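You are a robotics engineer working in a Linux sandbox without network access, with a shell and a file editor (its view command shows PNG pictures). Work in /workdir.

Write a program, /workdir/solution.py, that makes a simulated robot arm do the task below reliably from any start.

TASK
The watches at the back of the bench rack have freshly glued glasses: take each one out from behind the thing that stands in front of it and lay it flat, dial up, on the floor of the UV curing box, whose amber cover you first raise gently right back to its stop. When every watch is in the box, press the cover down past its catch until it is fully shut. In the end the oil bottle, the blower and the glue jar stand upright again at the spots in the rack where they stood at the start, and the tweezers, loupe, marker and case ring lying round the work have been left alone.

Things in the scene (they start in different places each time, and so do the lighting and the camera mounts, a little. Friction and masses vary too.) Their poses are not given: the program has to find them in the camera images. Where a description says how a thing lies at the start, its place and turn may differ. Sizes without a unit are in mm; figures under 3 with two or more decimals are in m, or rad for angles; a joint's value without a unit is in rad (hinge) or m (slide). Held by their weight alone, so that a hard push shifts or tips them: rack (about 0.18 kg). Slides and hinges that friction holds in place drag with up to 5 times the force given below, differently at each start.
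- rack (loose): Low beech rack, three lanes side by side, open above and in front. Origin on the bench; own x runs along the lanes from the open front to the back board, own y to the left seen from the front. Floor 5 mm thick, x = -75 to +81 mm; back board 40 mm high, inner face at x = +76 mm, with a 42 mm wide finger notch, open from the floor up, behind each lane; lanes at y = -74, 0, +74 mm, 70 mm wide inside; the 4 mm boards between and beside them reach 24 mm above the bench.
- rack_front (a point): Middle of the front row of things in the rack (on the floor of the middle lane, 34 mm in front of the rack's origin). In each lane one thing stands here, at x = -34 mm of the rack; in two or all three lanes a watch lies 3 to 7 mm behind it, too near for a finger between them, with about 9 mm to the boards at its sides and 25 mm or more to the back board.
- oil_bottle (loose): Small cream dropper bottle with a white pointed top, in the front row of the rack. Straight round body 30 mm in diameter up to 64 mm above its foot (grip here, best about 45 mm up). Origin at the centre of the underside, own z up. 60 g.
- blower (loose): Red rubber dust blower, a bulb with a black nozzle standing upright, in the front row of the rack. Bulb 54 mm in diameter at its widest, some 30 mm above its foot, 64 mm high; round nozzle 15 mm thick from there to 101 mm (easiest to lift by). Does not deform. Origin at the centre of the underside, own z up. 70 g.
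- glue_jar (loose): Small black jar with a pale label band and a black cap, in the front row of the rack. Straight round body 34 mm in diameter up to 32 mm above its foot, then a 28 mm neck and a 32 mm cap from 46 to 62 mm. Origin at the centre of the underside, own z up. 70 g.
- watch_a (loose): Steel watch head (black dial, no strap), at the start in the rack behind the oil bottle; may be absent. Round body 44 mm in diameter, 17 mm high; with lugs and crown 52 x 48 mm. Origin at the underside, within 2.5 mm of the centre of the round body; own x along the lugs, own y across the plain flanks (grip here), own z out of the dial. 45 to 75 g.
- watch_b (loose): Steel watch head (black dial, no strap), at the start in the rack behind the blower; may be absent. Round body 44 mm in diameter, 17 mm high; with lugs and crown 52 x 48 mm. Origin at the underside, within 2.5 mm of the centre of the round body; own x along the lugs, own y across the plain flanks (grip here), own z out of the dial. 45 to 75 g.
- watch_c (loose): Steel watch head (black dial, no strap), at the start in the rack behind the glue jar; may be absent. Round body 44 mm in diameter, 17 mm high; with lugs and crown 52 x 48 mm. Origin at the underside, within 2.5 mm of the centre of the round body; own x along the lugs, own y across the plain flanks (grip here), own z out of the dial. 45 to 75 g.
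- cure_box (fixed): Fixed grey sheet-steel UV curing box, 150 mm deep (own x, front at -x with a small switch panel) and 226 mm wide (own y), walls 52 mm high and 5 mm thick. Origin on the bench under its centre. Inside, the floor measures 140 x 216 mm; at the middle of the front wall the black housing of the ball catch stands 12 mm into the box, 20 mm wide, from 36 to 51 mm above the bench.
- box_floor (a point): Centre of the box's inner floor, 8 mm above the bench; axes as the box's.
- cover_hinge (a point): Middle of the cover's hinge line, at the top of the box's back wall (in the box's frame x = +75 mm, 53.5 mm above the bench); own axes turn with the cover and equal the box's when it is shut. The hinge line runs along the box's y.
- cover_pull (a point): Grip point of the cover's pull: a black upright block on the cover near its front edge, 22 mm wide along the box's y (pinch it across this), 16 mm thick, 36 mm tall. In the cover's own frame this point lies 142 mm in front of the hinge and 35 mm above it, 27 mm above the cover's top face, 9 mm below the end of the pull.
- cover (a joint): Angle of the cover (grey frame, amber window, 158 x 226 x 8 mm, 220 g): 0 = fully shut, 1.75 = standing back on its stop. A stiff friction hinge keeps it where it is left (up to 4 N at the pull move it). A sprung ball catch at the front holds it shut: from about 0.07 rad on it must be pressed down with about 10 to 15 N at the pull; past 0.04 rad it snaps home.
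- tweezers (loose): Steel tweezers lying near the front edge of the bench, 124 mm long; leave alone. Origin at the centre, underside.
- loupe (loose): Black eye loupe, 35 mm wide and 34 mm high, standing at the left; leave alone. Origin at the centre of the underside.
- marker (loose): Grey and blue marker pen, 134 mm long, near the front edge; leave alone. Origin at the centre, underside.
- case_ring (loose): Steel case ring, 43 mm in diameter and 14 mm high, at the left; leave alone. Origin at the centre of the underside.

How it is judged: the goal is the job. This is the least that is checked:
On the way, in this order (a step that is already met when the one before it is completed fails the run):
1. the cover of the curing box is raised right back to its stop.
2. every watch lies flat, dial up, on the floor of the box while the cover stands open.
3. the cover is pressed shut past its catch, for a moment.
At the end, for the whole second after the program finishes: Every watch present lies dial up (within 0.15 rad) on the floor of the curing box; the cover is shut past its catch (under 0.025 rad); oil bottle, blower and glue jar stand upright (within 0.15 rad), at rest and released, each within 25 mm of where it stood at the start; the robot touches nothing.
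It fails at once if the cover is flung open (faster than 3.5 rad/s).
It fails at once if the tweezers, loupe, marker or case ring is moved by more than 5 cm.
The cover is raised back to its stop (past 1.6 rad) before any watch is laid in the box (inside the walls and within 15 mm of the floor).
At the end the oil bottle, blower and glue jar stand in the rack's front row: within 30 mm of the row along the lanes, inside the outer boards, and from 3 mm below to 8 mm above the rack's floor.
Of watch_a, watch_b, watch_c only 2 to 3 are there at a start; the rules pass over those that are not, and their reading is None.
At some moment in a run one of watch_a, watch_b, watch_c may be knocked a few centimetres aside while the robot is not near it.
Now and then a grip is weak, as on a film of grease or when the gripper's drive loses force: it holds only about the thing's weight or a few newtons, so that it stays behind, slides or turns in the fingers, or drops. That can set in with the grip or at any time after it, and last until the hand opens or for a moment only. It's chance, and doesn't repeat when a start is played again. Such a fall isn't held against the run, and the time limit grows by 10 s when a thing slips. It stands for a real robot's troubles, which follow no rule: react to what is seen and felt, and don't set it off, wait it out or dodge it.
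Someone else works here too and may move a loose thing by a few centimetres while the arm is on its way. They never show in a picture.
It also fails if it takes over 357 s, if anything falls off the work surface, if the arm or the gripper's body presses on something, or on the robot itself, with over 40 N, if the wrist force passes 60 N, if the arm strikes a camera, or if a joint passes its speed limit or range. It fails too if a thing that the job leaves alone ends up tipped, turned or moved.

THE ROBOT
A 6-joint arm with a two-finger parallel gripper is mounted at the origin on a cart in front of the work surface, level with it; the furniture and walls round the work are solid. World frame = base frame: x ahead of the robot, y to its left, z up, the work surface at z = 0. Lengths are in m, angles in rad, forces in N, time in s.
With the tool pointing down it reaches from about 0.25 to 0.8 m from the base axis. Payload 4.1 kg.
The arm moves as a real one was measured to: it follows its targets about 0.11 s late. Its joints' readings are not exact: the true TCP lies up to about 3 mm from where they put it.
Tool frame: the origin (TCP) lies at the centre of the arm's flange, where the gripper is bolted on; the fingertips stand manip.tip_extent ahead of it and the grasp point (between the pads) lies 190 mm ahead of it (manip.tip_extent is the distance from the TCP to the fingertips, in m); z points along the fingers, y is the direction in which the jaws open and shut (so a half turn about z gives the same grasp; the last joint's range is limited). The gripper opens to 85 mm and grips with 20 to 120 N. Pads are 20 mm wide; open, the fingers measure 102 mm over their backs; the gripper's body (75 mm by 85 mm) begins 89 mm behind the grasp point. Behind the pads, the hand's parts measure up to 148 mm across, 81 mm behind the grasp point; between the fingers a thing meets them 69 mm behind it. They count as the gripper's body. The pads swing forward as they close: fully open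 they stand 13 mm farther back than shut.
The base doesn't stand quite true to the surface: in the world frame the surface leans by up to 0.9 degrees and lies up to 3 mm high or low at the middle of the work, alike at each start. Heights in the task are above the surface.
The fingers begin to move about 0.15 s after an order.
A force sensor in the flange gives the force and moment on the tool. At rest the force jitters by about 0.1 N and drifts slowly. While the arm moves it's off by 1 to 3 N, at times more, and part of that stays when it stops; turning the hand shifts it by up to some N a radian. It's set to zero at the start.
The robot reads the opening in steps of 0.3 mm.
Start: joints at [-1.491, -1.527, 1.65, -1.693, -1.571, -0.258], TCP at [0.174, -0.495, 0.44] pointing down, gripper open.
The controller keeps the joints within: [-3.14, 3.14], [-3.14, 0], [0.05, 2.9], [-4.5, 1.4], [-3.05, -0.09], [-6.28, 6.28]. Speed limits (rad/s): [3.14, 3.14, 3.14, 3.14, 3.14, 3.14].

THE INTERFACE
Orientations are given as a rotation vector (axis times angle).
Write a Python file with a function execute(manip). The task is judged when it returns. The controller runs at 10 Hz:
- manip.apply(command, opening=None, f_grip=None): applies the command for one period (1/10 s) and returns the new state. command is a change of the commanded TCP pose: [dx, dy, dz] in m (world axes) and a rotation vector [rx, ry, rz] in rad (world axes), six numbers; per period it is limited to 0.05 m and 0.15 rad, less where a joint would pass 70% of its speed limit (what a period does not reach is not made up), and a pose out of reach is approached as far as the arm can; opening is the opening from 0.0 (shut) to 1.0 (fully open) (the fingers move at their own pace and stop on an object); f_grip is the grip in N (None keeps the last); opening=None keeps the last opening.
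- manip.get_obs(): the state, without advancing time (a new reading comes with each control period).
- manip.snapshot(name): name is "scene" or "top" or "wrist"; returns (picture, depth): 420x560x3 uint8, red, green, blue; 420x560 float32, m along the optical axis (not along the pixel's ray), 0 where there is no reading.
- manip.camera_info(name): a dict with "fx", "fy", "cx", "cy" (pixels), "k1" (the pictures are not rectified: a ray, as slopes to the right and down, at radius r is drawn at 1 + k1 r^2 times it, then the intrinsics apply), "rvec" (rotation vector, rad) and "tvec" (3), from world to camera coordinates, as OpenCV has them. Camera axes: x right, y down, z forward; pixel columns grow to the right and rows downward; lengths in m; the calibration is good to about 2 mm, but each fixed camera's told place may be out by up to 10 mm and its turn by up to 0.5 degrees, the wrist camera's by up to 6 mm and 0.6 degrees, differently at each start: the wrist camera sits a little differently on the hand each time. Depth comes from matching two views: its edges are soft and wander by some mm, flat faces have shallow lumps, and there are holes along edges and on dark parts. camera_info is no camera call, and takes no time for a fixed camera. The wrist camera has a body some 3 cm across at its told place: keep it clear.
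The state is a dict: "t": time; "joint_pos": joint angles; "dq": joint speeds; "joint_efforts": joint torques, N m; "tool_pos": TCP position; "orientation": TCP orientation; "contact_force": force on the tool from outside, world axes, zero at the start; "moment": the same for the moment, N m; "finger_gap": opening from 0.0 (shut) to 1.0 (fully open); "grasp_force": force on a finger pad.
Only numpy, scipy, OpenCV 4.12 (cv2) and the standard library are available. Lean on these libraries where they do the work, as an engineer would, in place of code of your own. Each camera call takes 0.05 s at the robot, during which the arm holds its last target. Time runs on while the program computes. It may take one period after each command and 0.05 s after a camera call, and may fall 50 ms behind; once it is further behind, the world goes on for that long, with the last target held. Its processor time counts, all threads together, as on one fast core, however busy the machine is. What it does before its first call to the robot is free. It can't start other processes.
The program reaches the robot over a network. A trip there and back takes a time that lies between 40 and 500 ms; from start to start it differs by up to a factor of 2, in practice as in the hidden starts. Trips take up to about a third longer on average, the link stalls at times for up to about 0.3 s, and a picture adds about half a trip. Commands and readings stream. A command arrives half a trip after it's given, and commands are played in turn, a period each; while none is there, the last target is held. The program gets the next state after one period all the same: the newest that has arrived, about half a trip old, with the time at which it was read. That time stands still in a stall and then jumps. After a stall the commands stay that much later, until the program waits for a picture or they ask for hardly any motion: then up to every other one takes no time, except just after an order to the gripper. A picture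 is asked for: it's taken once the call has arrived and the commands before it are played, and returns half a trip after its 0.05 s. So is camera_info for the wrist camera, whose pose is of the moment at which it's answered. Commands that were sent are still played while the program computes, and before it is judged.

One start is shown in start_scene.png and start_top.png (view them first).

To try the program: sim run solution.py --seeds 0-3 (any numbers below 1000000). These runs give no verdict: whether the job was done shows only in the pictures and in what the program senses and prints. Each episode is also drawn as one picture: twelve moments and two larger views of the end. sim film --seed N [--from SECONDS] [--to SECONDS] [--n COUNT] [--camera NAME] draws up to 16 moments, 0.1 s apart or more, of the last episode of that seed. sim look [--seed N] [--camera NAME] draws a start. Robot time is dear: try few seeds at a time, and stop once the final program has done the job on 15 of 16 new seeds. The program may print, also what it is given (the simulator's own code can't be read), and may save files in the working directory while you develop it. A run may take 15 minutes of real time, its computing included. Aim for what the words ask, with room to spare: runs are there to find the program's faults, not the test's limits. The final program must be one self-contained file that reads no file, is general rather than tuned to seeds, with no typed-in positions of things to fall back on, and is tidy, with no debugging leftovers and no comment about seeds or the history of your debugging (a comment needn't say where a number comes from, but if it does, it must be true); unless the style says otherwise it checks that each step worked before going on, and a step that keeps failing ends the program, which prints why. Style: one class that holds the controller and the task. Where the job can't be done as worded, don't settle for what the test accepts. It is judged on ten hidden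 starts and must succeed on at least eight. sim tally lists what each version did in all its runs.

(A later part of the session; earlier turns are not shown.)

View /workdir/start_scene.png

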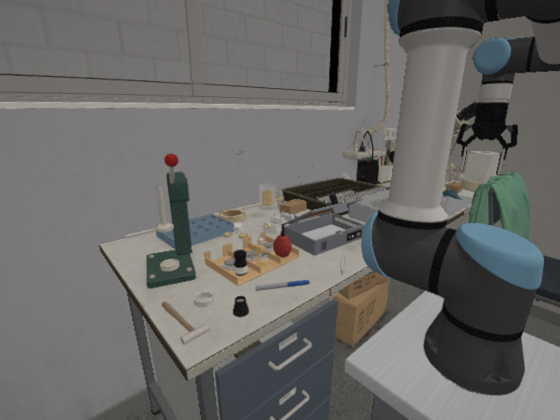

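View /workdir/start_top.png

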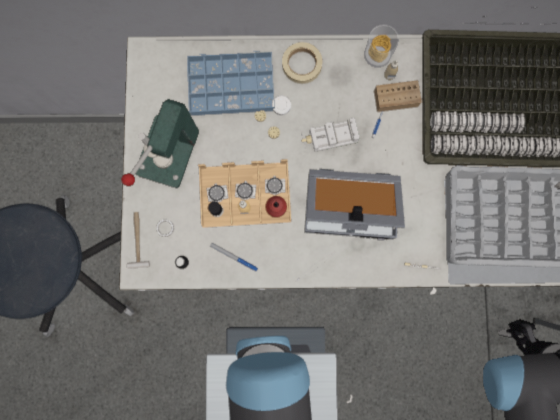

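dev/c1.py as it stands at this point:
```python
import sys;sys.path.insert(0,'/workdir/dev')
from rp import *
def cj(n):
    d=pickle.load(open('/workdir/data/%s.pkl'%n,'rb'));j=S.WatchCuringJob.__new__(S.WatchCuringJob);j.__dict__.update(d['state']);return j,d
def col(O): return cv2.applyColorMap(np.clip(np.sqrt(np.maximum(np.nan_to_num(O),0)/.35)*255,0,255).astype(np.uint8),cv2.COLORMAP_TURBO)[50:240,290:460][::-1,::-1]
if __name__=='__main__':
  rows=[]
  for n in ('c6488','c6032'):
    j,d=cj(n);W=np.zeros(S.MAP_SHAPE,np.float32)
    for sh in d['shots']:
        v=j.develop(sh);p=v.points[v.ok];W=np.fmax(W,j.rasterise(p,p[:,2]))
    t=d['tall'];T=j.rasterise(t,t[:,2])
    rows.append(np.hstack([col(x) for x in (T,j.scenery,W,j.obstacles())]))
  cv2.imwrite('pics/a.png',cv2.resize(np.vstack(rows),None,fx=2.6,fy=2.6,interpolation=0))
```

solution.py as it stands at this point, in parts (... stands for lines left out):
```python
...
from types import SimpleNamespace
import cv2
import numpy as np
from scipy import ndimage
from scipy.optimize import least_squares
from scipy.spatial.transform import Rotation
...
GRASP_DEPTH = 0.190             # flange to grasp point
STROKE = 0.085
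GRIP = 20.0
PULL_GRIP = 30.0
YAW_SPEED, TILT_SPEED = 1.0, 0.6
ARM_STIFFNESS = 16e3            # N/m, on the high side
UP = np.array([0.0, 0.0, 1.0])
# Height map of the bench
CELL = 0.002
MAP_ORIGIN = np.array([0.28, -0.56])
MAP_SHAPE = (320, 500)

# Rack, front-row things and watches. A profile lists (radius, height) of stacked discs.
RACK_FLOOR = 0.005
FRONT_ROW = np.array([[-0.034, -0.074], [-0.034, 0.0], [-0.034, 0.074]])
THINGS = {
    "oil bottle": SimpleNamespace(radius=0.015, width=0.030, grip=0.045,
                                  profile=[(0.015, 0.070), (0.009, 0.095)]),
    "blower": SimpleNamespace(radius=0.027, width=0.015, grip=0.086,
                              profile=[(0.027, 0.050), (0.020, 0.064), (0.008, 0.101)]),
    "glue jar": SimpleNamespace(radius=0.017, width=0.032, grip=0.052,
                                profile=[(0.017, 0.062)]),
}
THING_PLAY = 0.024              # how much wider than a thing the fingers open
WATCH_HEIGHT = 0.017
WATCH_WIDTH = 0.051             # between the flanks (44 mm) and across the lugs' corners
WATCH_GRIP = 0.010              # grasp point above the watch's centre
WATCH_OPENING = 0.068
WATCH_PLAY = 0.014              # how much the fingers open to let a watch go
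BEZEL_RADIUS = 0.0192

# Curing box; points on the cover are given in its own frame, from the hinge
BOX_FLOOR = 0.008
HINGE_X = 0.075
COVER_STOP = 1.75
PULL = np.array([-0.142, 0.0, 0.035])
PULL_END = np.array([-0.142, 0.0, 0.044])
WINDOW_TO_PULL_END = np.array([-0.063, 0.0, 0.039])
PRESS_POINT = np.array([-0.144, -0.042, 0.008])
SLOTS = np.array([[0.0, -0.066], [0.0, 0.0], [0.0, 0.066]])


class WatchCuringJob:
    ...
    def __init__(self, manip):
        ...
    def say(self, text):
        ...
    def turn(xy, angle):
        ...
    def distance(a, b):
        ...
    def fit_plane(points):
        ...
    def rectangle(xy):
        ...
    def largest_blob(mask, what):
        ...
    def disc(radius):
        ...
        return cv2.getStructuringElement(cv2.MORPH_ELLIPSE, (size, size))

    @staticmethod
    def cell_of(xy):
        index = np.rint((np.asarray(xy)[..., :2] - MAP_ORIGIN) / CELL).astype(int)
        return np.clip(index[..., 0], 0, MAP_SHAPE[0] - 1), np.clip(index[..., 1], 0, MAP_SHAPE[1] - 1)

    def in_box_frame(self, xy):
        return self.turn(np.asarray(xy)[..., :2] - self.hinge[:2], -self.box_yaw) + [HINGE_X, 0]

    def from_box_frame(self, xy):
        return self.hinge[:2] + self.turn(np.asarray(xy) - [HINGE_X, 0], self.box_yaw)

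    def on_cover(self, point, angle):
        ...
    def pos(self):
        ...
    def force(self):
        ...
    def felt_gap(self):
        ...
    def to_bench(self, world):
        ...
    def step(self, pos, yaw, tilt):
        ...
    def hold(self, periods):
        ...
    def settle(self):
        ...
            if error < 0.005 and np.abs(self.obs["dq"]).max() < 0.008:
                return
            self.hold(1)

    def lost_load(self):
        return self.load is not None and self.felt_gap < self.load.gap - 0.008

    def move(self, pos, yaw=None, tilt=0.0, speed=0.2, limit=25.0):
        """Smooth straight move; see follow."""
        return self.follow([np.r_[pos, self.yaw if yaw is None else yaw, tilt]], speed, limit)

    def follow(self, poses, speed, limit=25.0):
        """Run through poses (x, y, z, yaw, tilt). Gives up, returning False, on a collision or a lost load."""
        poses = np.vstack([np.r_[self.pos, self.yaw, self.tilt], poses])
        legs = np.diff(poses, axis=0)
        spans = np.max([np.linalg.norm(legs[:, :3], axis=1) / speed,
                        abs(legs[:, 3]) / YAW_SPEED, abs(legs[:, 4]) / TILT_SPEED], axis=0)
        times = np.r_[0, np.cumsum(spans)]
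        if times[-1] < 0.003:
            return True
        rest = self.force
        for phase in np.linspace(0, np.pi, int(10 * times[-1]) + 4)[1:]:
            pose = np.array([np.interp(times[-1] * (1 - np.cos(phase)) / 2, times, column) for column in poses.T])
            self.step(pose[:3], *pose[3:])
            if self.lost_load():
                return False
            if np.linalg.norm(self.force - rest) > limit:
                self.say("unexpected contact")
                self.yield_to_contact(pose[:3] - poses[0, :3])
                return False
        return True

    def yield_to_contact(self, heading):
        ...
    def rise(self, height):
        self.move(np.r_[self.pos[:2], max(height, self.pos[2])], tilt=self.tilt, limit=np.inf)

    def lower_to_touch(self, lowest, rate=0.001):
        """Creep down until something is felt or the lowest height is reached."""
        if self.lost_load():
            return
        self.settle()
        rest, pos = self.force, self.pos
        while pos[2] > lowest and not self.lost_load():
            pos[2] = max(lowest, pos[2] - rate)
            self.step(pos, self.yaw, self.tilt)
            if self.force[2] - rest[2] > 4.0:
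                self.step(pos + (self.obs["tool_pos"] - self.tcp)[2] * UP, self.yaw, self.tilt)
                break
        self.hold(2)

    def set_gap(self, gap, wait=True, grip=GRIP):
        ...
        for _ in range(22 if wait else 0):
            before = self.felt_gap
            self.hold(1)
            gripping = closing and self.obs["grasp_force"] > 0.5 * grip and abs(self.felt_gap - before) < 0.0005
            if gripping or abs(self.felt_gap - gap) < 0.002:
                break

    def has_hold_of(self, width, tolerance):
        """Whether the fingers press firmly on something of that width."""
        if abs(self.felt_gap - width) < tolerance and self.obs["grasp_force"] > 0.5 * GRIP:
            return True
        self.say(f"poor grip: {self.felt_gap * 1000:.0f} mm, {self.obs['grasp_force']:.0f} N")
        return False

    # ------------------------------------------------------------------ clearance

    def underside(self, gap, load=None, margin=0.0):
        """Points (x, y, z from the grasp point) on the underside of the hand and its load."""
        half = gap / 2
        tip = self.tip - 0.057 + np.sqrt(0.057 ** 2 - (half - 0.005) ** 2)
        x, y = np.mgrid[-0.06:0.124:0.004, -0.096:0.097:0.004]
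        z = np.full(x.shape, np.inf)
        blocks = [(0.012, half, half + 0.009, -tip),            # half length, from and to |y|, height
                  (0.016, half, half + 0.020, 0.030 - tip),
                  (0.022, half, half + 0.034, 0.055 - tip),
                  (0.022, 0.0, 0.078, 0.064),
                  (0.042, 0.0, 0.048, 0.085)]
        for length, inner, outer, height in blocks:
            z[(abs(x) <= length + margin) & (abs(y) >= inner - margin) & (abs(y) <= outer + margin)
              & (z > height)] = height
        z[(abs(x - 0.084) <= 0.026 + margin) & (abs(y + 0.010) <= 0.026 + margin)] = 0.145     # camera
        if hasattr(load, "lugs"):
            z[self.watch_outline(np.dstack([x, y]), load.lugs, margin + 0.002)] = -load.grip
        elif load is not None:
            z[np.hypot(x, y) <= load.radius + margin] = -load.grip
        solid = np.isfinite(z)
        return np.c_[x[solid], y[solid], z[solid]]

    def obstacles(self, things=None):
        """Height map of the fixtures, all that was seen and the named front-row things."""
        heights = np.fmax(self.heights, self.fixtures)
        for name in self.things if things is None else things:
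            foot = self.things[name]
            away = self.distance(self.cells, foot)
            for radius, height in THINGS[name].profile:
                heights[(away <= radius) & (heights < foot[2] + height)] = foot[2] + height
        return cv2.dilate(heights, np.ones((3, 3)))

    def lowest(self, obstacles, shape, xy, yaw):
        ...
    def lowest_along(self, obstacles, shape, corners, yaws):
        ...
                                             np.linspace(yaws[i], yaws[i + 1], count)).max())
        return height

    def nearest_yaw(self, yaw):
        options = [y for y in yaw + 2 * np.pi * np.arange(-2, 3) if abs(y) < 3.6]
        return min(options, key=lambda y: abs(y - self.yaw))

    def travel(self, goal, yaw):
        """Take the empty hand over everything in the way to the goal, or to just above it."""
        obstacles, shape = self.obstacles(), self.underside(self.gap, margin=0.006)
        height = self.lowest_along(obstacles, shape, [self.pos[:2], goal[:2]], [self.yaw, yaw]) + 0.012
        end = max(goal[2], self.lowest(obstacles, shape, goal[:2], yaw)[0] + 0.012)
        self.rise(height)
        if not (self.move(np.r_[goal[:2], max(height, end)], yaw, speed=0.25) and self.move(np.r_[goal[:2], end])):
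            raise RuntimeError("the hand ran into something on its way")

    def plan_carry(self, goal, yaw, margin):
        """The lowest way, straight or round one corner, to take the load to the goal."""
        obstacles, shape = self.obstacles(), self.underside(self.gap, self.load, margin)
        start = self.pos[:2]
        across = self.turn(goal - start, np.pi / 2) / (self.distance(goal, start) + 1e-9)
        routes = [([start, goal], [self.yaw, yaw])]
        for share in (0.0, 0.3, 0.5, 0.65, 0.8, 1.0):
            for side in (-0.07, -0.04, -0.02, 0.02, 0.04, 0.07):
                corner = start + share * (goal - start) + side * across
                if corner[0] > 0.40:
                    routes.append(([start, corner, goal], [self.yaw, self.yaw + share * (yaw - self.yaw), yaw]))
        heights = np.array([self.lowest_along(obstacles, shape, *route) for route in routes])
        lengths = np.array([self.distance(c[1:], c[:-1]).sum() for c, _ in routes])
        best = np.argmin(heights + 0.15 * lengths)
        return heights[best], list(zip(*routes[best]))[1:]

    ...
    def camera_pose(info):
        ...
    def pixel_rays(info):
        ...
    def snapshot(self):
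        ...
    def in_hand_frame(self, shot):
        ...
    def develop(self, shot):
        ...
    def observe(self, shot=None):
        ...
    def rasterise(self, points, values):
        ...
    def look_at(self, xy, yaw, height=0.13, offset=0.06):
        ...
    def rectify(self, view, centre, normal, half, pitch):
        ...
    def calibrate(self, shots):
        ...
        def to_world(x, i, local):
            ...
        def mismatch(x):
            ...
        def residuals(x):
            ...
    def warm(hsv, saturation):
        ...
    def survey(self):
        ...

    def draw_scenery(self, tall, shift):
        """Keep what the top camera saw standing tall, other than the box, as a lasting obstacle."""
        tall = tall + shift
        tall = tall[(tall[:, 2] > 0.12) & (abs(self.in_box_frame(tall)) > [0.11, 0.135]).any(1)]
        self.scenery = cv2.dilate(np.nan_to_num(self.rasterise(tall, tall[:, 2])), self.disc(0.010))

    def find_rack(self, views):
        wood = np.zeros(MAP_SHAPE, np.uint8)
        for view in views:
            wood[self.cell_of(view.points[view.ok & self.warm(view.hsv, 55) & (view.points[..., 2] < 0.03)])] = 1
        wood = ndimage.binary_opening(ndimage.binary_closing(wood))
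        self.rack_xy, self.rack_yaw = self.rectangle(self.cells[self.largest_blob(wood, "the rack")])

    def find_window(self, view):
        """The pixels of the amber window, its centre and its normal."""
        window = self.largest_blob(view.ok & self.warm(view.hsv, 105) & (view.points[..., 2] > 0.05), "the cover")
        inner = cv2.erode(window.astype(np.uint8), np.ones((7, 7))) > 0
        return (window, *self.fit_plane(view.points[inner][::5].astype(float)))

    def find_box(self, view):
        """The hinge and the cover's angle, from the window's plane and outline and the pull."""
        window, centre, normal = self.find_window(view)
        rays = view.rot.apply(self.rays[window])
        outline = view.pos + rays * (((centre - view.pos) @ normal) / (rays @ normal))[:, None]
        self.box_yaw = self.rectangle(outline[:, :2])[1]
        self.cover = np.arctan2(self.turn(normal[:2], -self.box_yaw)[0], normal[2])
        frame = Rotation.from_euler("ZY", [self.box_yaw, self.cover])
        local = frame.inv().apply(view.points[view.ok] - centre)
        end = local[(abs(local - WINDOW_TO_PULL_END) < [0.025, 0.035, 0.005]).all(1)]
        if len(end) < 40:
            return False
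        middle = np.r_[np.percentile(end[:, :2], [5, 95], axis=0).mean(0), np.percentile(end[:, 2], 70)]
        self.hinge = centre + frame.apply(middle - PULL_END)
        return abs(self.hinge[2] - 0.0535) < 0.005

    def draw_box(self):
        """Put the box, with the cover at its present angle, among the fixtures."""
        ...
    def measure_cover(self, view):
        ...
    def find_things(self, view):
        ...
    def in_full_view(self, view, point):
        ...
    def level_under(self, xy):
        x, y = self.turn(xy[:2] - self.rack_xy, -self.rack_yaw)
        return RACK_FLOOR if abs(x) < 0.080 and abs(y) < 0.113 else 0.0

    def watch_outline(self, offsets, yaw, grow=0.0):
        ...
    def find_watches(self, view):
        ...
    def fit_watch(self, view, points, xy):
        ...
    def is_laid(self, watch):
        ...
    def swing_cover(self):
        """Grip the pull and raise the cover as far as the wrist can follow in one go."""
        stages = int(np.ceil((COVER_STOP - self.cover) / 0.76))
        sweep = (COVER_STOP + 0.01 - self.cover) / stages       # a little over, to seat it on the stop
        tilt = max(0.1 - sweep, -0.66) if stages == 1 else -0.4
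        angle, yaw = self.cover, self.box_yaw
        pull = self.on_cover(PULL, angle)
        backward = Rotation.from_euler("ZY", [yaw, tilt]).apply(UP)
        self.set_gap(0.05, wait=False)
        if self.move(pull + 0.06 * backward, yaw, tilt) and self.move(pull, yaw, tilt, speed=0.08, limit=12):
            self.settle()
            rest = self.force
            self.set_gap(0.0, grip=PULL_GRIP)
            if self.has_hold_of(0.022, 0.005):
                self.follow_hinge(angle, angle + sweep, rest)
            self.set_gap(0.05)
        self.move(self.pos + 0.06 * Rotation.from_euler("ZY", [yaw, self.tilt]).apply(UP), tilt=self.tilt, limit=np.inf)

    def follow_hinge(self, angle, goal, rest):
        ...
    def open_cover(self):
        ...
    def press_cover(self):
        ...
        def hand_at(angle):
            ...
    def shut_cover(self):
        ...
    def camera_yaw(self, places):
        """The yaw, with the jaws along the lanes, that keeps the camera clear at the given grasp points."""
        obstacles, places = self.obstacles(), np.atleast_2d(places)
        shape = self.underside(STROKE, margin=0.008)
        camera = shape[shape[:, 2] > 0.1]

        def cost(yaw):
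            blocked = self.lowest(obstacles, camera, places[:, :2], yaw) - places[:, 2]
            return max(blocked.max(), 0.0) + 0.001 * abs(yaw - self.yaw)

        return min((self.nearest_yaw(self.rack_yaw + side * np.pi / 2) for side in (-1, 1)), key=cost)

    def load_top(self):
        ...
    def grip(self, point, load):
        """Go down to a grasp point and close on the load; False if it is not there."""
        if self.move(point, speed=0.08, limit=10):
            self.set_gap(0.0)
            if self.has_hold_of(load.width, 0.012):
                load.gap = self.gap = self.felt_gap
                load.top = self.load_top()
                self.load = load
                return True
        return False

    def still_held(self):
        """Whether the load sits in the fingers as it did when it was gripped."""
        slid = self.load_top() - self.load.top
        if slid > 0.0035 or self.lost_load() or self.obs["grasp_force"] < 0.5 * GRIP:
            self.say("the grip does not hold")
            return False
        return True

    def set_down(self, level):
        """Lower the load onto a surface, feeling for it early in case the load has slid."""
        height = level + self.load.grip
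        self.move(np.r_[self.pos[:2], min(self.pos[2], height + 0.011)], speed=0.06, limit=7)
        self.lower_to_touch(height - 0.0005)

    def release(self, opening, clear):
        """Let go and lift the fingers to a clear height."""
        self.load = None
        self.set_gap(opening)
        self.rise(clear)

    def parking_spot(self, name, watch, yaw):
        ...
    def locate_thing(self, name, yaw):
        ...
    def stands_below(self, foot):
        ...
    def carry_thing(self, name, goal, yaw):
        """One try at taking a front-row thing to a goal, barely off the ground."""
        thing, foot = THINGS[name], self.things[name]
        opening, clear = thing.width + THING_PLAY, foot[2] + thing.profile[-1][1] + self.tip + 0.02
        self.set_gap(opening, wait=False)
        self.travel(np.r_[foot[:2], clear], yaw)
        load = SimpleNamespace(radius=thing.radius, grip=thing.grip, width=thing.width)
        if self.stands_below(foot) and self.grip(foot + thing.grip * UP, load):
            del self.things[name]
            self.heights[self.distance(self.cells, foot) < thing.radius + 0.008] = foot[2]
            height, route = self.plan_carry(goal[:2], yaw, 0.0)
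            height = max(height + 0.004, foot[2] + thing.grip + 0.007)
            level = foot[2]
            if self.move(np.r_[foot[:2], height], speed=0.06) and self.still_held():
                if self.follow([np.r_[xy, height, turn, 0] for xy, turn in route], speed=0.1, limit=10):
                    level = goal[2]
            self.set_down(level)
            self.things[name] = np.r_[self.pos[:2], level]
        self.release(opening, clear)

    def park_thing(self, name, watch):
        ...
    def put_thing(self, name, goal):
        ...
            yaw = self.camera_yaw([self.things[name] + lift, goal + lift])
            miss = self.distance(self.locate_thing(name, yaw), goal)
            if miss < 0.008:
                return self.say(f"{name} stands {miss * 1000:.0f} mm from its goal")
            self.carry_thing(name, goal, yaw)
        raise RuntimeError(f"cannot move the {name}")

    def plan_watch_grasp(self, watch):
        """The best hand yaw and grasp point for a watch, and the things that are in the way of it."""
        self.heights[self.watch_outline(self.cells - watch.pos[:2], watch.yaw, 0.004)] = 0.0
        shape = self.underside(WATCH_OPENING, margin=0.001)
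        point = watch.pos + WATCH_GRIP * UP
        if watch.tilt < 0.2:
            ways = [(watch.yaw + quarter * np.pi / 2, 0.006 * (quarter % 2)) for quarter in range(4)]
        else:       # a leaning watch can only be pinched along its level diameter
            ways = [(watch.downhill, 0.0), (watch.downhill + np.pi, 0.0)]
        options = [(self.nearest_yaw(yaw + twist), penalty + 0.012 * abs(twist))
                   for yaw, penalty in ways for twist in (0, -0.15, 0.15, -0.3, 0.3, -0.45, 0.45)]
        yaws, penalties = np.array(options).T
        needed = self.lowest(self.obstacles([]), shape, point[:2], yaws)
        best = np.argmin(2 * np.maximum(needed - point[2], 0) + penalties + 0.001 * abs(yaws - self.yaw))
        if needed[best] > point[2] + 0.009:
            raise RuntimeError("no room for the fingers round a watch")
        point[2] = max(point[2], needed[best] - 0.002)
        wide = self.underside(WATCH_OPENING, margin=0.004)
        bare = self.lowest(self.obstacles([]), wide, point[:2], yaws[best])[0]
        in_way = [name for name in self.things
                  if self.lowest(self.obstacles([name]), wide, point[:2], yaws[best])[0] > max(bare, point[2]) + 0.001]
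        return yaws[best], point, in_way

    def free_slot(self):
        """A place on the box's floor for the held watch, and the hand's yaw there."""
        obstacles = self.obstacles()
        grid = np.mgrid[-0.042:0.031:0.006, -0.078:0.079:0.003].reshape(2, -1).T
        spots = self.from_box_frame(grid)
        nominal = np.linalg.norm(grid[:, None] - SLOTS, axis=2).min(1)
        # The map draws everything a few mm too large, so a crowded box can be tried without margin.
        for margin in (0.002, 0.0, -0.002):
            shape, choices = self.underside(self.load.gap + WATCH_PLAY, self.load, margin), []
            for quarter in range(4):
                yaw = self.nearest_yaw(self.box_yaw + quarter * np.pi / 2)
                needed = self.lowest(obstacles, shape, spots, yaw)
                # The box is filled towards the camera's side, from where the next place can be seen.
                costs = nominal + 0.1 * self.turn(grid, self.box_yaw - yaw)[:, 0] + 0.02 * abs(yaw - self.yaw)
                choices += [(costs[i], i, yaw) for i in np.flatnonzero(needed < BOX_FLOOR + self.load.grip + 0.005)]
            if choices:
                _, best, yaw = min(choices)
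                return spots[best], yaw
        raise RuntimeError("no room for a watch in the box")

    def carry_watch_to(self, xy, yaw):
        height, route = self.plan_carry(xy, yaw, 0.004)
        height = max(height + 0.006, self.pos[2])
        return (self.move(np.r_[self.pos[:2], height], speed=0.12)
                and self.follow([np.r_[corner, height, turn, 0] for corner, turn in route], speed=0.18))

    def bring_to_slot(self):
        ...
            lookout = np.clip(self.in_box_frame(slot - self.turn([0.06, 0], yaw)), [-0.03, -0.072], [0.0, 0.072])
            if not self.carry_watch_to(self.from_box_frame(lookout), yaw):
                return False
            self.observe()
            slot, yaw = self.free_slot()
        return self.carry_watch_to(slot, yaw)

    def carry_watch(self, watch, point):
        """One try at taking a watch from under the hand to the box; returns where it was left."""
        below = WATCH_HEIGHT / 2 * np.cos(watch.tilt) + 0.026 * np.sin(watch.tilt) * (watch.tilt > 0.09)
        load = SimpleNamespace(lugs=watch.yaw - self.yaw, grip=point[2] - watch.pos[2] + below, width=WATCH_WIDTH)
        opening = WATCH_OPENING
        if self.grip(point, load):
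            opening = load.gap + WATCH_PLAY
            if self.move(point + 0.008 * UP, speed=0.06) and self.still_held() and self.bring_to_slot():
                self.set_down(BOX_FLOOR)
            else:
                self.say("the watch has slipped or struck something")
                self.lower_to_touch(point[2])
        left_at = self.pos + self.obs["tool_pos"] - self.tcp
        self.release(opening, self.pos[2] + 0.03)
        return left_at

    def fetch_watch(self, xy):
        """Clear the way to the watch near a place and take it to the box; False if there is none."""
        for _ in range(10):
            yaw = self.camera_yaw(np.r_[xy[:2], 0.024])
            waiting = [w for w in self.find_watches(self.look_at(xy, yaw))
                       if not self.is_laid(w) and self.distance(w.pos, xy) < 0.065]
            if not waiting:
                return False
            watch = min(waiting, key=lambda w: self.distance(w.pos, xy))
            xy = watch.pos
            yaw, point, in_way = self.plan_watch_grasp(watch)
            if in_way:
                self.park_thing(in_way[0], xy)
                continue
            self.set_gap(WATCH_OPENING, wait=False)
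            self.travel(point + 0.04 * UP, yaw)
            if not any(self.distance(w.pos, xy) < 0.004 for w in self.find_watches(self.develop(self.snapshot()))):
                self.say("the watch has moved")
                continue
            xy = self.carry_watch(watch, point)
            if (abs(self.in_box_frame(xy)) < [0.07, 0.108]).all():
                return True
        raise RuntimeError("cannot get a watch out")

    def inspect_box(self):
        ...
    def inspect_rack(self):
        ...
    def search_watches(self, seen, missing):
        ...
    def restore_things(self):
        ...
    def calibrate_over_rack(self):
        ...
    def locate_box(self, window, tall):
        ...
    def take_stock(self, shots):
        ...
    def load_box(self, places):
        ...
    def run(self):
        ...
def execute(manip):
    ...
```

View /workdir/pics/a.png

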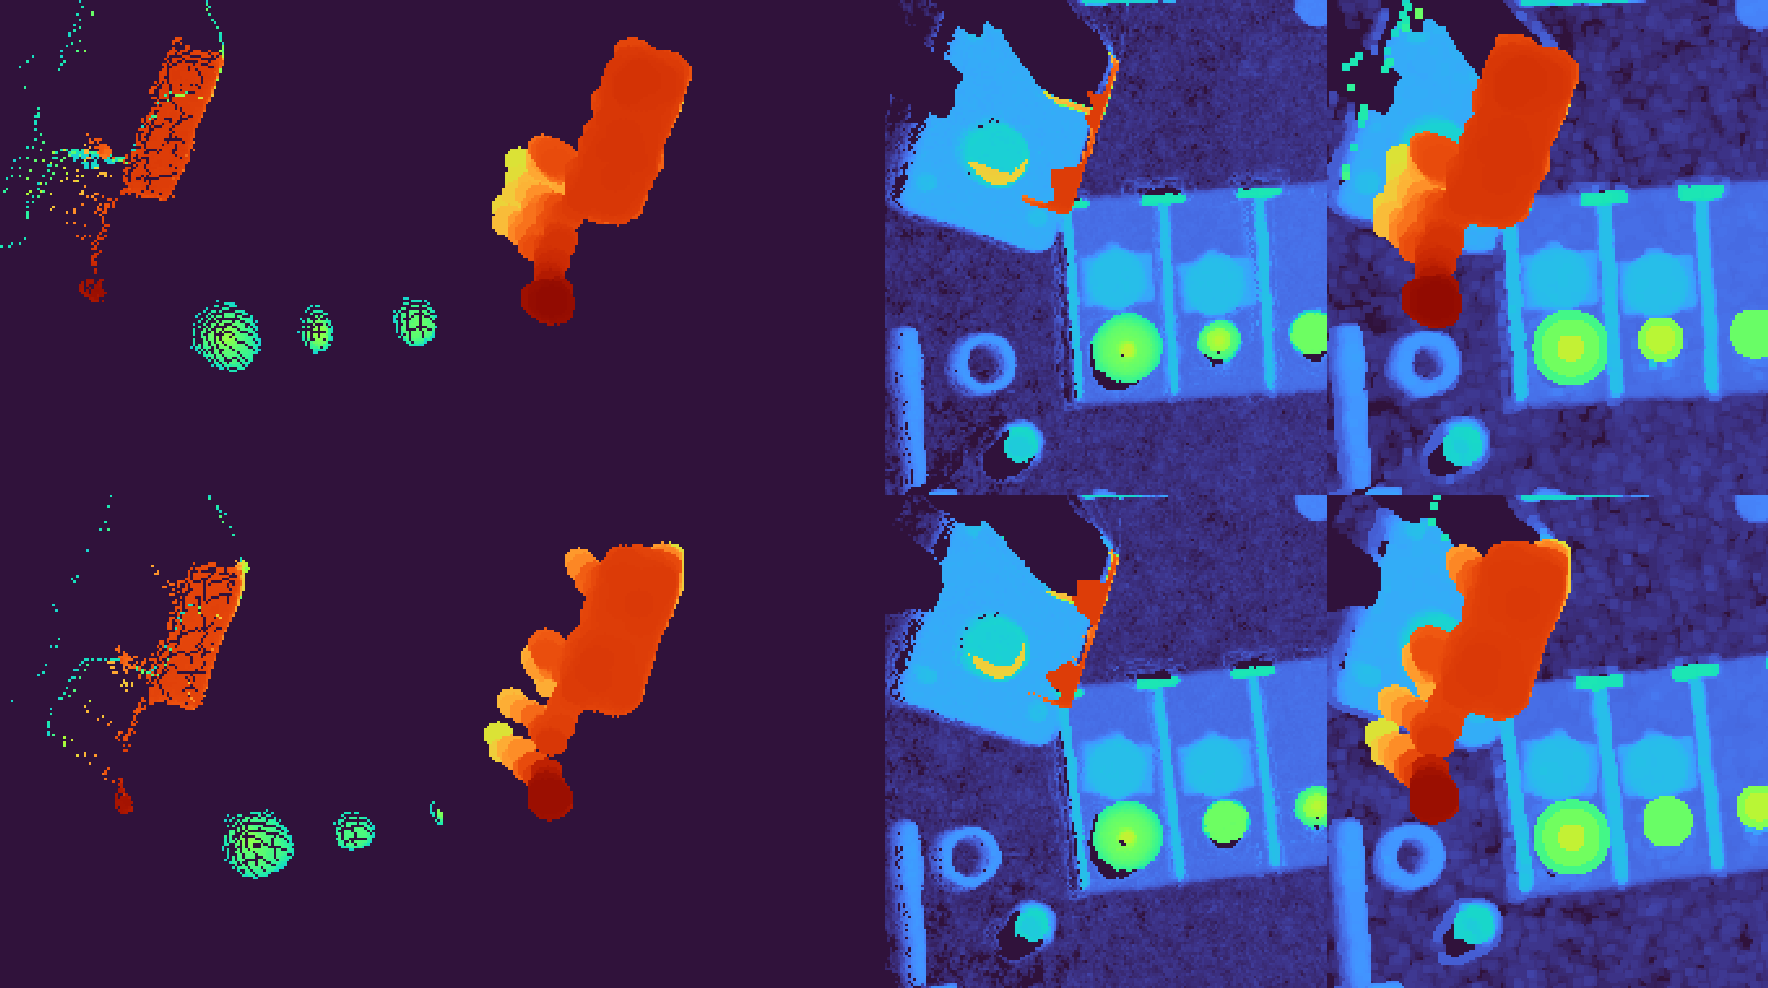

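```bash
cd /workdir; cat > dev/c2.py <<'E'
import sys;sys.path.insert(0,'/workdir/dev')
from c1 import *
for n in ('c5767','c6488','c6032'):
    j,d=cj(n);P=[]
    for sh in d['shots'][:3]+d['shots'][4:]:
        v=j.develop(sh);P.append(v.points[v.ok&j.warm(v.hsv,55)])
    P=np.vstack(P);L=np.c_[j.turn(P[:,:2]-j.rack_xy,-j.rack_yaw),P[:,2]];L=L[(abs(L[:,0])<.1)&(abs(L[:,1])<.125)]
    b=L[(L[:,2]>.033)&(L[:,0]>.05)];print('back',[np.median(b[abs(b[:,1]-y)<.02,0]).round(4) for y in (-.11,-.037,.037,.11)],np.percentile(b[abs(b[:,1]-.037)<.03,1],[2,98]))
    for x0 in (-.06,.05):
        s=L[(L[:,2]>.018)&(abs(L[:,0]-x0)<.012)];print(x0,[np.median(s[abs(s[:,1]-y)<.007,1]).round(4) for y in (-.111,-.037,.037,.111)])
    print('front',np.percentile(L[:,0],.2),{k:j.turn(p[:2]-j.rack_xy,-j.rack_yaw) for k,p in j.things.items()})
E
python3 dev/c2.py
```

```text
back [np.float64(0.0739), np.float64(0.0739), np.float64(0.0738), np.float64(0.0739)] [0.0219 0.0511]
-0.06 [np.float64(-0.1092), np.float64(-0.0368), np.float64(0.0361), np.float64(0.1093)]
0.05 [np.float64(-0.1093), np.float64(-0.0366), np.float64(0.0363), np.float64(0.1093)]
front -0.0770359480143385 {'blower': array([-0.038 , -0.0018]), 'glue jar': array([-0.0385, -0.0725]), 'oil bottle': array([-0.0359,  0.0716])}
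back [np.float64(0.0746), np.float64(0.0748), np.float64(0.0747), np.float64(0.075)] [0.0202 0.0494]
-0.06 [np.float64(-0.1116), np.float64(-0.0382), np.float64(0.0348), np.float64(0.1081)]
0.05 [np.float64(-0.1115), np.float64(-0.0383), np.float64(0.035), np.float64(0.1083)]
front -0.07690450089889048 {'oil bottle': array([-0.0347, -0.0011]), 'glue jar': array([-0.035 , -0.0738]), 'blower': array([-0.0371,  0.0683])}
back [np.float64(0.0747), np.float64(0.0744), np.float64(0.0743), np.float64(0.0742)] [0.0201 0.0486]
-0.06 [np.float64(-0.1129), np.float64(-0.0392), np.float64(0.034), np.float64(0.1075)]
0.05 [np.float64(-0.1122), np.float64(-0.0389), np.float64(0.0344), np.float64(0.1083)]
front -0.07739207294685106 {'glue jar': array([-0.0368, -0.0048]), 'oil bottle': array([-0.0336, -0.0764]), 'blower': array([-0.0403,  0.0695])}
```

```bash
cd /workdir; python3 - <<'E'
s=open('solution.py').read()
def rep(a,b):
    global s
    assert s.count(a)==1,a
    s=s.replace(a,b)
def between(a,b,new):
    global s
    i=s.index(a);j=s.index(b,i);s=s[:i]+new+s[j:]
rep("FRONT_ROW =","LANE_PITCH = 0.074\nFRONT_ROW =")
rep("np.array([[-0.034, -0.074], [-0.034, 0.0], [-0.034, 0.074]])","np.array([[-0.034, -LANE_PITCH], [-0.034, 0.0], [-0.034, LANE_PITCH]])")
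between("    def find_rack","    def find_window",'''    def find_rack(self, views):
        """The rack's pose, from the outline of its wood and then from its boards."""
        points = np.vstack([view.points[view.ok & self.warm(view.hsv, 55)] for view in views])
        wood = np.zeros(MAP_SHAPE, bool)
        wood[self.cell_of(points[points[:, 2] < 0.03])] = True
        wood = ndimage.binary_opening(ndimage.binary_closing(wood))
        self.rack_xy, self.rack_yaw = self.rectangle(self.cells[self.largest_blob(wood, "the rack")])
        (x, y), z = self.in_rack_frame(points).T, points[:, 2]
        off_board = y % LANE_PITCH - LANE_PITCH / 2
        sides = (abs(off_board) < 0.007) & (abs(y) < 0.12) & (abs(x) < 0.065) & (abs(z - 0.022) < 0.004)
        back = (abs(x - 0.075) < 0.008) & (abs(y) < 0.12) & (abs(z - 0.038) < 0.005)
        if sides.sum() < 200 or back.sum() < 50:
            raise RuntimeError("cannot make out the rack's boards")
        twist, shift = np.polyfit(x[sides], off_board[sides], 1)
        self.rack_xy = self.rack_xy + self.turn([np.median(x[back]) - 0.0775, shift], self.rack_yaw)
        self.rack_yaw += twist

    def rack_boards(self):
        """Height map of the rack's boards alone."""
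        x, y = np.moveaxis(self.in_rack_frame(self.cells), -1, 0)
        off_board = abs(y % LANE_PITCH - LANE_PITCH / 2)
        sides = (off_board < 0.002) & (abs(y) < 0.113) & (abs(x) < 0.076)
        back = (off_board < 0.016) & (abs(y) < 0.113) & (x > 0.076) & (x < 0.081)
        return np.select([back, sides], [0.040, 0.024], 0.0)

''')
rep("""    def in_box_frame""","""    def in_rack_frame(self, xy):
        return self.turn(np.asarray(xy)[..., :2] - self.rack_xy, -self.rack_yaw)

    def in_box_frame""")
rep("""        x, y = self.turn(xy[:2] - self.rack_xy, -self.rack_yaw)
        return RACK_FLOOR if abs(x) < 0.080 and abs(y) < 0.113 else 0.0
""","""        x, y = self.in_rack_frame(xy)
        return RACK_FLOOR if -0.075 < x < 0.081 and abs(y) < 0.113 else 0.0
""")
rep("self.disc(0.010))","self.disc(0.006))")
# tilt is kept unless given
rep("""    def move(self, pos, yaw=None, tilt=0.0, speed=0.2, limit=25.0):
        \"\"\"Smooth straight move; see follow.\"\"\"
        return self.follow([np.r_[pos, self.yaw if yaw is None else yaw, tilt]], speed, limit)
""","""    def move(self, pos, yaw=None, tilt=None, speed=0.2, limit=25.0):
        \"\"\"Smooth straight move that keeps the yaw and tilt unless they are given; see follow.\"\"\"
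        pose = np.r_[pos, self.yaw if yaw is None else yaw, self.tilt if tilt is None else tilt]
        return self.follow([pose], speed, limit)
""")
rep("max(height, self.pos[2])], tilt=self.tilt, limit","max(height, self.pos[2])], limit")
rep(".apply(UP), tilt=self.tilt, limit=np.inf)",".apply(UP), limit=np.inf)")
rep("np.r_[corner, height, turn, 0]","np.r_[corner, height, turn, self.tilt]")
between("    def underside","    def obstacles",'''    def underside(self, gap, load=None, margin=0.0, tilt=0.0):
        """Points (x, y, z from the grasp point) on the underside of the hand and its load."""
        half = gap / 2
        tip = self.tip - 0.057 + np.sqrt(0.057 ** 2 - (half - 0.005) ** 2)      # the pads swing on 57 mm links
        x, y = np.mgrid[-0.06:0.124:0.004, -0.096:0.097:0.004]

        def block(length, inner, outer):
            return (abs(x) <= length + margin) & (abs(y) >= inner - margin) & (abs(y) <= outer + margin)

        parts = [(block(0.012, half, half + 0.009), -tip),
                 (block(0.016, half, half + 0.020), 0.030 - tip),
                 (block(0.021, half, half + 0.034), 0.055 - tip),
                 (block(0.021, 0.0, 0.078), 0.064),
                 (np.hypot(x, y) <= 0.047 + margin, 0.085),
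                 (np.hypot(x - 0.084, y + 0.010) <= 0.030 + margin, 0.145)]     # camera
        z = np.select(*zip(*parts), np.inf)
        rim = parts[4][0] & (abs(x) > 0.036)        # the wrist overhangs the hand when that is tilted
        points = np.vstack([np.c_[x.ravel(), y.ravel(), z.ravel()][np.isfinite(z.ravel())]]
                           + [np.c_[x[rim], y[rim], np.full(rim.sum(), height)] for height in (0.14, 0.20, 0.26)])
        points = Rotation.from_euler("y", tilt).apply(points)
        if load is None:
            return points
        if hasattr(load, "lugs"):
            held = self.watch_outline(np.dstack([x, y]), load.lugs, margin + 0.002)
        else:
            held = np.hypot(x, y) <= load.radius + margin
        return np.vstack([points, np.c_[x[held], y[held], np.full(held.sum(), -load.grip)]])

''')
between("    def travel","    def plan_carry",'''    def travel(self, goal, yaw, tilt=0.0):
        """Take the empty hand over everything in the way to the goal, or to just above it."""
        obstacles = self.obstacles()
        leaving, arriving = (self.underside(self.gap, None, 0.006, t) for t in (self.tilt, tilt))
        height = 0.012 + self.lowest_along(obstacles, np.vstack([leaving, arriving]),
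                                           [self.pos[:2], goal[:2]], [self.yaw, yaw])
        end = max(goal[2], self.lowest(obstacles, arriving, goal[:2], yaw)[0] + 0.012)
        self.rise(height)
        if not (self.move(np.r_[goal[:2], max(height, end)], yaw, tilt, 0.25) and self.move(np.r_[goal[:2], end])):
            raise RuntimeError("the hand ran into something on its way")

''')
rep("self.underside(self.gap, self.load, margin)\n","self.underside(self.gap, self.load, margin, self.tilt)\n")
rep("self.underside(self.load.gap + WATCH_PLAY, self.load, margin), []","self.underside(self.load.gap + WATCH_PLAY, self.load, margin, self.tilt), []")
rep("camera = shape[shape[:, 2] > 0.1]","camera = shape[shape[:, 0] > 0.06]")
between("    def has_hold_of","    # ------------------------------------------------------------------ clearance",'''    def has_hold_of(self, narrowest, widest):
        """Whether the fingers press firmly on something whose width is in that range."""
        if narrowest - 0.005 < self.felt_gap < widest + 0.0015 and self.obs["grasp_force"] > 0.5 * GRIP:
            return True
        self.say(f"poor grip: {self.felt_gap * 1000:.0f} mm, {self.obs['grasp_force']:.0f} N")
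        return False

''')
rep("self.has_hold_of(0.022, 0.005)","self.has_hold_of(PULL_WIDTH, PULL_WIDTH + 0.002)")
rep("PULL_END = np.array([-0.142","PULL_WIDTH = 0.022\nPULL_END = np.array([-0.142")
rep("self.has_hold_of(load.width, 0.012)","self.has_hold_of(*load.widths)")
rep("grip=thing.grip, width=thing.width)","grip=thing.grip, widths=(thing.width, thing.width + 0.004))")
rep("WATCH_WIDTH = 0.051             # between the flanks (44 mm) and across the lugs' corners\n","WATCH_WIDTH = 0.044\n")
between("    def still_held","    def release",'''    def has_slid(self):
        """Whether the load has slid down in the fingers since the last look; if so it now hangs lower."""
        top = self.load_top()
        if not top - self.load.top > 0.003:
            return False
        self.load.grip += min(top - self.load.top, 0.02)
        self.load.top = top
        return True

    def still_held(self):
        """Whether the load has come up with the hand and is held firmly."""
        if self.has_slid() or self.lost_load() or self.obs["grasp_force"] < 0.5 * GRIP:
            self.say("the grip does not hold")
            return False
        return True

    def set_down(self, level):
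        """Lower the load onto a surface, allowing for how far it has slid."""
        if not self.lost_load():
            self.move(np.r_[self.pos[:2], min(self.pos[2], level + self.load.grip + 0.011)], speed=0.06, limit=7)
            self.has_slid()
            self.lower_to_touch(level + self.load.grip - 0.0005)

''')
rep("""        if self.lost_load():
            return
        self.settle()
        rest, pos = self.force, self.pos
""","""        rest, pos = self.force, self.pos
""")
between("    def plan_watch_grasp","    def free_slot",'''    def plan_watch_grasp(self, watch):
        """The best grasp of a watch: point, yaw, tilt, widest gap expected and the things in its way."""
        self.heights[self.watch_outline(self.cells - watch.pos[:2], watch.yaw, 0.004)] = 0.0
        obstacles = np.fmax(self.obstacles([]), cv2.dilate(self.rack_boards(), self.disc(0.002)))
        height = watch.pos[2] + WATCH_GRIP
        if watch.tilt < 0.2:    # across the flanks for choice, else across the lugs
            ways = [(watch.yaw + quarter * np.pi / 2 + twist, (0.004 + 0.02 * abs(twist)) * (quarter % 2))
                    for quarter in range(4) for twist in TWISTS]
        else:                   # a leaning watch can only be pinched along its level diameter
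            ways = [(watch.downhill + side + twist, 0.0) for side in (0, np.pi) for twist in TWISTS]
        yaws, costs = np.array(ways).T
        yaws = np.array([self.nearest_yaw(yaw) for yaw in yaws])
        costs += 0.012 * np.resize(np.abs(TWISTS), len(yaws)) + 0.001 * abs(yaws - self.yaw)
        choices = []
        for tilt in (0.0, 0.15, 0.3):
            # The fingers need room all the way from open to shut on the watch.
            shape = np.vstack([self.underside(gap, None, 0.0, tilt) for gap in (WATCH_OPENING, 0.056, WATCH_WIDTH)])
            for aside in (0.0, -0.004, 0.004):
                places = watch.pos[:2] + aside * np.c_[np.cos(yaws), np.sin(yaws)]
                lack = np.maximum(self.lowest(obstacles, shape, places, yaws) - height - 0.002, 0)
                total = costs + 2 * lack + 0.025 * tilt + 0.6 * abs(aside)
                i = total.argmin()
                choices.append((total[i], lack[i], yaws[i], tilt, aside, np.r_[places[i], height + lack[i]]))
        _, lack, yaw, tilt, aside, point = min(choices, key=lambda choice: choice[0])
        if lack > 0.007:
            raise RuntimeError("no room for the fingers round a watch")
        between_pads = np.mgrid[aside - 0.012:aside + 0.012:0.001, 0:0.035:0.0005].reshape(2, -1).T
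        widest = 2 * between_pads[self.watch_outline(between_pads, watch.yaw - yaw), 1].max() + 0.001
        wide = self.underside(WATCH_OPENING, None, 0.004, tilt)
        bare = max(point[2], self.lowest(self.obstacles([]), wide, point[:2], yaw)[0])
        in_way = [name for name in self.things
                  if self.lowest(self.obstacles([name]), wide, point[:2], yaw)[0] > bare + 0.001]
        return SimpleNamespace(point=point, yaw=yaw, tilt=tilt, in_way=in_way,
                               widest=widest if watch.tilt < 0.2 else 0.062)

''')
rep("BEZEL_RADIUS =","TWISTS = (0.0, -0.15, 0.15, -0.3, 0.3, -0.45, 0.45)     # of the jaws, from square to the watch\nBEZEL_RADIUS =")
between("    def carry_watch(self","    def fetch_watch",'''    def carry_watch(self, watch, grasp):
        """One try at taking a watch from under the hand to the box; returns where it was left."""
        level = watch.pos[2] - WATCH_HEIGHT / 2 * np.cos(watch.tilt) - 0.026 * np.sin(watch.tilt) * (watch.tilt > 0.09)
        load = SimpleNamespace(lugs=watch.yaw - self.yaw, grip=grasp.point[2] - level,
                               widths=(WATCH_WIDTH, grasp.widest))
        opening = WATCH_OPENING
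        if self.grip(grasp.point, load):
            opening = load.gap + WATCH_PLAY
            if self.move(grasp.point + 0.008 * UP, speed=0.06) and self.still_held() and self.bring_to_slot():
                self.set_down(BOX_FLOOR)
            else:
                self.say("the watch has slipped or struck something")
                self.lower_to_touch(level + load.grip)
        left_at = self.pos + self.obs["tool_pos"] - self.tcp
        self.release(opening, self.pos[2] + 0.03)
        return left_at

''')
rep("""            yaw, point, in_way = self.plan_watch_grasp(watch)
            if in_way:
                self.park_thing(in_way[0], xy)
""","""            grasp = self.plan_watch_grasp(watch)
            if grasp.in_way:
                self.park_thing(grasp.in_way[0], xy)
""")
rep("self.travel(point + 0.04 * UP, yaw)","self.travel(grasp.point + 0.04 * UP, grasp.yaw, grasp.tilt)")
rep("self.carry_watch(watch, point)","self.carry_watch(watch, grasp)")
open('solution.py','w').write(s)
E
cat > dev/c3.py <<'E'
import sys,time;sys.path.insert(0,'/workdir/dev')
from c1 import *
from types import SimpleNamespace as NS
rng=np.random.default_rng(0)
for n in ('c5767','c6488','c6032'):
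    j,d=cj(n);j.find_rack([j.develop(s) for s in d['shots'][:3]])
    v=j.develop(d['shots'][3]);j.draw_scenery(d['tall'],j.find_window(v)[1]-d['window']);j.cover=1.75;j.draw_box()
    print(n,{k:j.in_rack_frame(p) for k,p in j.things.items()})
    v=j.observe(d['shots'][-1]);W=j.find_watches(v)
    def show(w):
        try:
            g=j.plan_watch_grasp(w);return 'yaw %.2f tilt %.2f off %.0f dz %.1f wid %.0f %s'%(g.yaw-j.rack_yaw,g.tilt,j.distance(g.point,w.pos)*1e3,(g.point[2]-w.pos[2]-.01)*1e3,g.widest*1e3,g.in_way)
        except RuntimeError: return 'FAIL'
    for w in W: t=time.process_time();print(j.in_rack_frame(w.pos),round(w.yaw-j.rack_yaw,2),show(w),round(time.process_time()-t,2))
    H=j.heights.copy();k=0;B=j.rack_boards()>0;bad=0
    while k<45:
        p=np.array([rng.uniform(.02,.062),rng.uniform(-.012,.012)+.074*(1 if k%2 else rng.integers(-1,1))]);yaw=np.pi/2+rng.normal(0,.4)+j.rack_yaw
        pos=np.r_[j.rack_xy+j.turn(p,j.rack_yaw),.014]
        if (j.watch_outline(j.cells-pos[:2],yaw,.0005)&B).any():continue
        k+=1;j.heights=H.copy();r=show(NS(pos=pos,yaw=yaw,tilt=0))
        if 'FAIL' in r or 'tilt 0.00' not in r or 'dz 0.0' not in r or abs(abs(float(r.split()[1]))-1.57)>.5:print('   ',p,round(yaw-j.rack_yaw,2),r)
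E
python3 dev/c3.py
```

```text
c5767 {'blower': array([-0.0343, -0.0018]), 'glue jar': array([-0.0348, -0.0725]), 'oil bottle': array([-0.0323,  0.0715])}
[0.0079 0.0761] 1.58 yaw -1.56 tilt 0.00 off 0 dz 1.0 wid 44 ['oil bottle'] 0.06
[0.0411 0.0124] 1.88 yaw -1.71 tilt 0.00 off 4 dz 1.4 wid 51 ['blower'] 0.06
    [0.0472 0.0028] 1.27 yaw -1.87 tilt 0.00 off 0 dz 0.2 wid 44 ['blower']
    [0.0612 0.0785] 1.66 yaw -1.48 tilt 0.00 off 0 dz 1.0 wid 44 []
    [0.0518 0.0003] 1.27 yaw -1.87 tilt 0.00 off 0 dz 0.2 wid 44 ['blower']
    [0.0446 0.0013] 1.15 yaw -1.84 tilt 0.00 off 0 dz 0.2 wid 44 ['blower']
    [0.0321 0.0719] 2.1 yaw -1.04 tilt 0.00 off 0 dz 0.0 wid 44 ['oil bottle']
    [0.0546 0.072 ] 0.81 yaw -1.88 tilt 0.00 off 0 dz 0.2 wid 48 ['oil bottle']
    [ 0.036  -0.0017] 0.61 yaw -2.08 tilt 0.00 off 0 dz 0.0 wid 48 ['blower']
    [0.0414 0.0703] 2.23 yaw -1.06 tilt 0.00 off 0 dz 0.8 wid 44 []
    [ 0.0443 -0.0073] 1.38 yaw -1.61 tilt 0.00 off 0 dz 0.2 wid 44 ['blower']
c6488 {'oil bottle': array([-0.032 ,  0.0003]), 'glue jar': array([-0.0321, -0.0723]), 'blower': array([-0.0344,  0.0698])}
[0.0098 0.0012] 1.64 yaw -1.50 tilt 0.00 off 0 dz 0.0 wid 44 ['oil bottle'] 0.06
[0.0189 0.0759] 1.59 yaw -1.70 tilt 0.00 off 0 dz 0.0 wid 44 [] 0.08
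    [0.0513 0.0824] 1.5 yaw -1.80 tilt 0.30 off 0 dz 4.8 wid 44 []
    [0.0522 0.0757] 0.4 FAIL
    [0.0499 0.0757] 2.05 yaw -1.54 tilt 0.30 off 4 dz 5.3 wid 51 []
    [0.0384 0.0761] 1.59 yaw -1.70 tilt 0.15 off 0 dz 0.2 wid 44 []
    [0.0437 0.0736] 1.64 yaw -1.80 tilt 0.15 off 0 dz 2.6 wid 44 ['blower']
    [0.0531 0.0754] 0.97 yaw -1.87 tilt 0.15 off 4 dz 2.5 wid 44 []
    [0.0545 0.0714] 2.04 yaw -1.56 tilt 0.30 off 4 dz 5.4 wid 51 []
    [0.035  0.0747] 0.38 yaw -1.64 tilt 0.15 off 0 dz 0.2 wid 61 []
    [0.0446 0.0796] 1.43 yaw -1.71 tilt 0.15 off 4 dz 2.5 wid 44 []
    [0.0482 0.0747] 2.0 yaw -1.59 tilt 0.30 off 4 dz 5.4 wid 51 []
    [0.0266 0.0791] 1.99 yaw -1.60 tilt 0.15 off 4 dz 0.0 wid 51 []
    [0.0484 0.0754] 1.47 yaw -1.67 tilt 0.15 off 4 dz 2.6 wid 44 []
    [0.0429 0.0767] 1.38 yaw -1.77 tilt 0.15 off 0 dz 2.5 wid 44 []
    [0.0205 0.0736] 2.03 yaw -1.56 tilt 0.15 off 0 dz 0.0 wid 47 []
    [0.0501 0.0736] 0.89 yaw -1.81 tilt 0.15 off 4 dz 2.5 wid 44 []
    [ 0.0415 -0.0813] 1.37 yaw -1.63 tilt 0.00 off 0 dz 0.4 wid 44 []
c6032 {'glue jar': array([-0.0336, -0.0025]), 'oil bottle': array([-0.0306, -0.0741]), 'blower': array([-0.0368,  0.0719])}
[0.0168 0.0756] 1.38 yaw -1.76 tilt 0.00 off 0 dz 4.6 wid 44 ['blower'] 0.08
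[0.0091 0.0005] 1.58 yaw -1.56 tilt 0.00 off 0 dz -0.0 wid 44 ['glue jar'] 0.13
    [0.0507 0.0756] 1.49 yaw -1.80 tilt 0.30 off 0 dz 5.3 wid 44 ['blower']
    [0.0473 0.0684] 2.08 yaw -1.51 tilt 0.30 off 4 dz 5.3 wid 51 []
    [0.0457 0.0779] 1.76 yaw -1.83 tilt 0.15 off 4 dz 2.5 wid 51 []
    [0.0534 0.0761] 1.55 yaw -1.74 tilt 0.30 off 0 dz 5.3 wid 44 []
    [ 0.0235 -0.0042] 2.08 yaw -1.06 tilt 0.00 off 0 dz 0.0 wid 44 ['glue jar', 'oil bottle']
    [0.0576 0.073 ] 1.6 yaw -1.69 tilt 0.30 off 0 dz 5.3 wid 44 []
    [0.0574 0.0684] 1.53 yaw -1.76 tilt 0.30 off 0 dz 5.5 wid 44 []
    [0.0462 0.0711] 1.11 yaw -1.73 tilt 0.15 off 0 dz 2.5 wid 44 []
    [0.0421 0.0731] 2.3 yaw -1.97 tilt 0.30 off 4 dz 4.1 wid 61 ['blower']
    [ 0.0539 -0.0752] 0.87 yaw -1.83 tilt 0.00 off 0 dz 0.6 wid 48 ['oil bottle']
    [0.0358 0.0739] 1.72 yaw -1.73 tilt 0.15 off 0 dz 0.2 wid 44 []
    [0.036  0.0678] 1.36 yaw -1.78 tilt 0.15 off 0 dz 0.2 wid 44 ['blower']
    [ 0.048  -0.0807] 1.33 yaw -1.66 tilt 0.00 off 0 dz 0.6 wid 44 ['oil bottle']
    [0.0534 0.07  ] 0.9 yaw -1.80 tilt 0.30 off 0 dz 5.5 wid 48 []
    [0.0315 0.0801] 1.71 yaw -1.73 tilt 0.15 off 0 dz 0.0 wid 44 []
    [0.0436 0.0763] 1.14 yaw -1.85 tilt 0.15 off 4 dz 2.5 wid 44 []
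    [0.0532 0.0732] 1.19 yaw -1.95 tilt 0.30 off 0 dz 5.5 wid 44 []
    [0.0304 0.0805] 1.59 yaw -1.85 tilt 0.15 off 0 dz 0.0 wid 44 ['blower']
    [ 0.0397 -0.0782] 0.88 yaw -1.81 tilt 0.00 off 4 dz 0.6 wid 51 ['oil bottle']
    [0.0586 0.069 ] 1.29 yaw -1.85 tilt 0.30 off 0 dz 5.5 wid 44 ['blower']
    [0.0509 0.0762] 1.8 yaw -1.79 tilt 0.30 off 0 dz 5.3 wid 47 ['blower']
    [0.0372 0.0725] 2.56 yaw -2.00 tilt 0.15 off 0 dz 0.0 wid 56 ['blower']
    [0.0337 0.0757] 1.31 yaw -1.83 tilt 0.15 off 0 dz 0.0 wid 44 ['blower']
```

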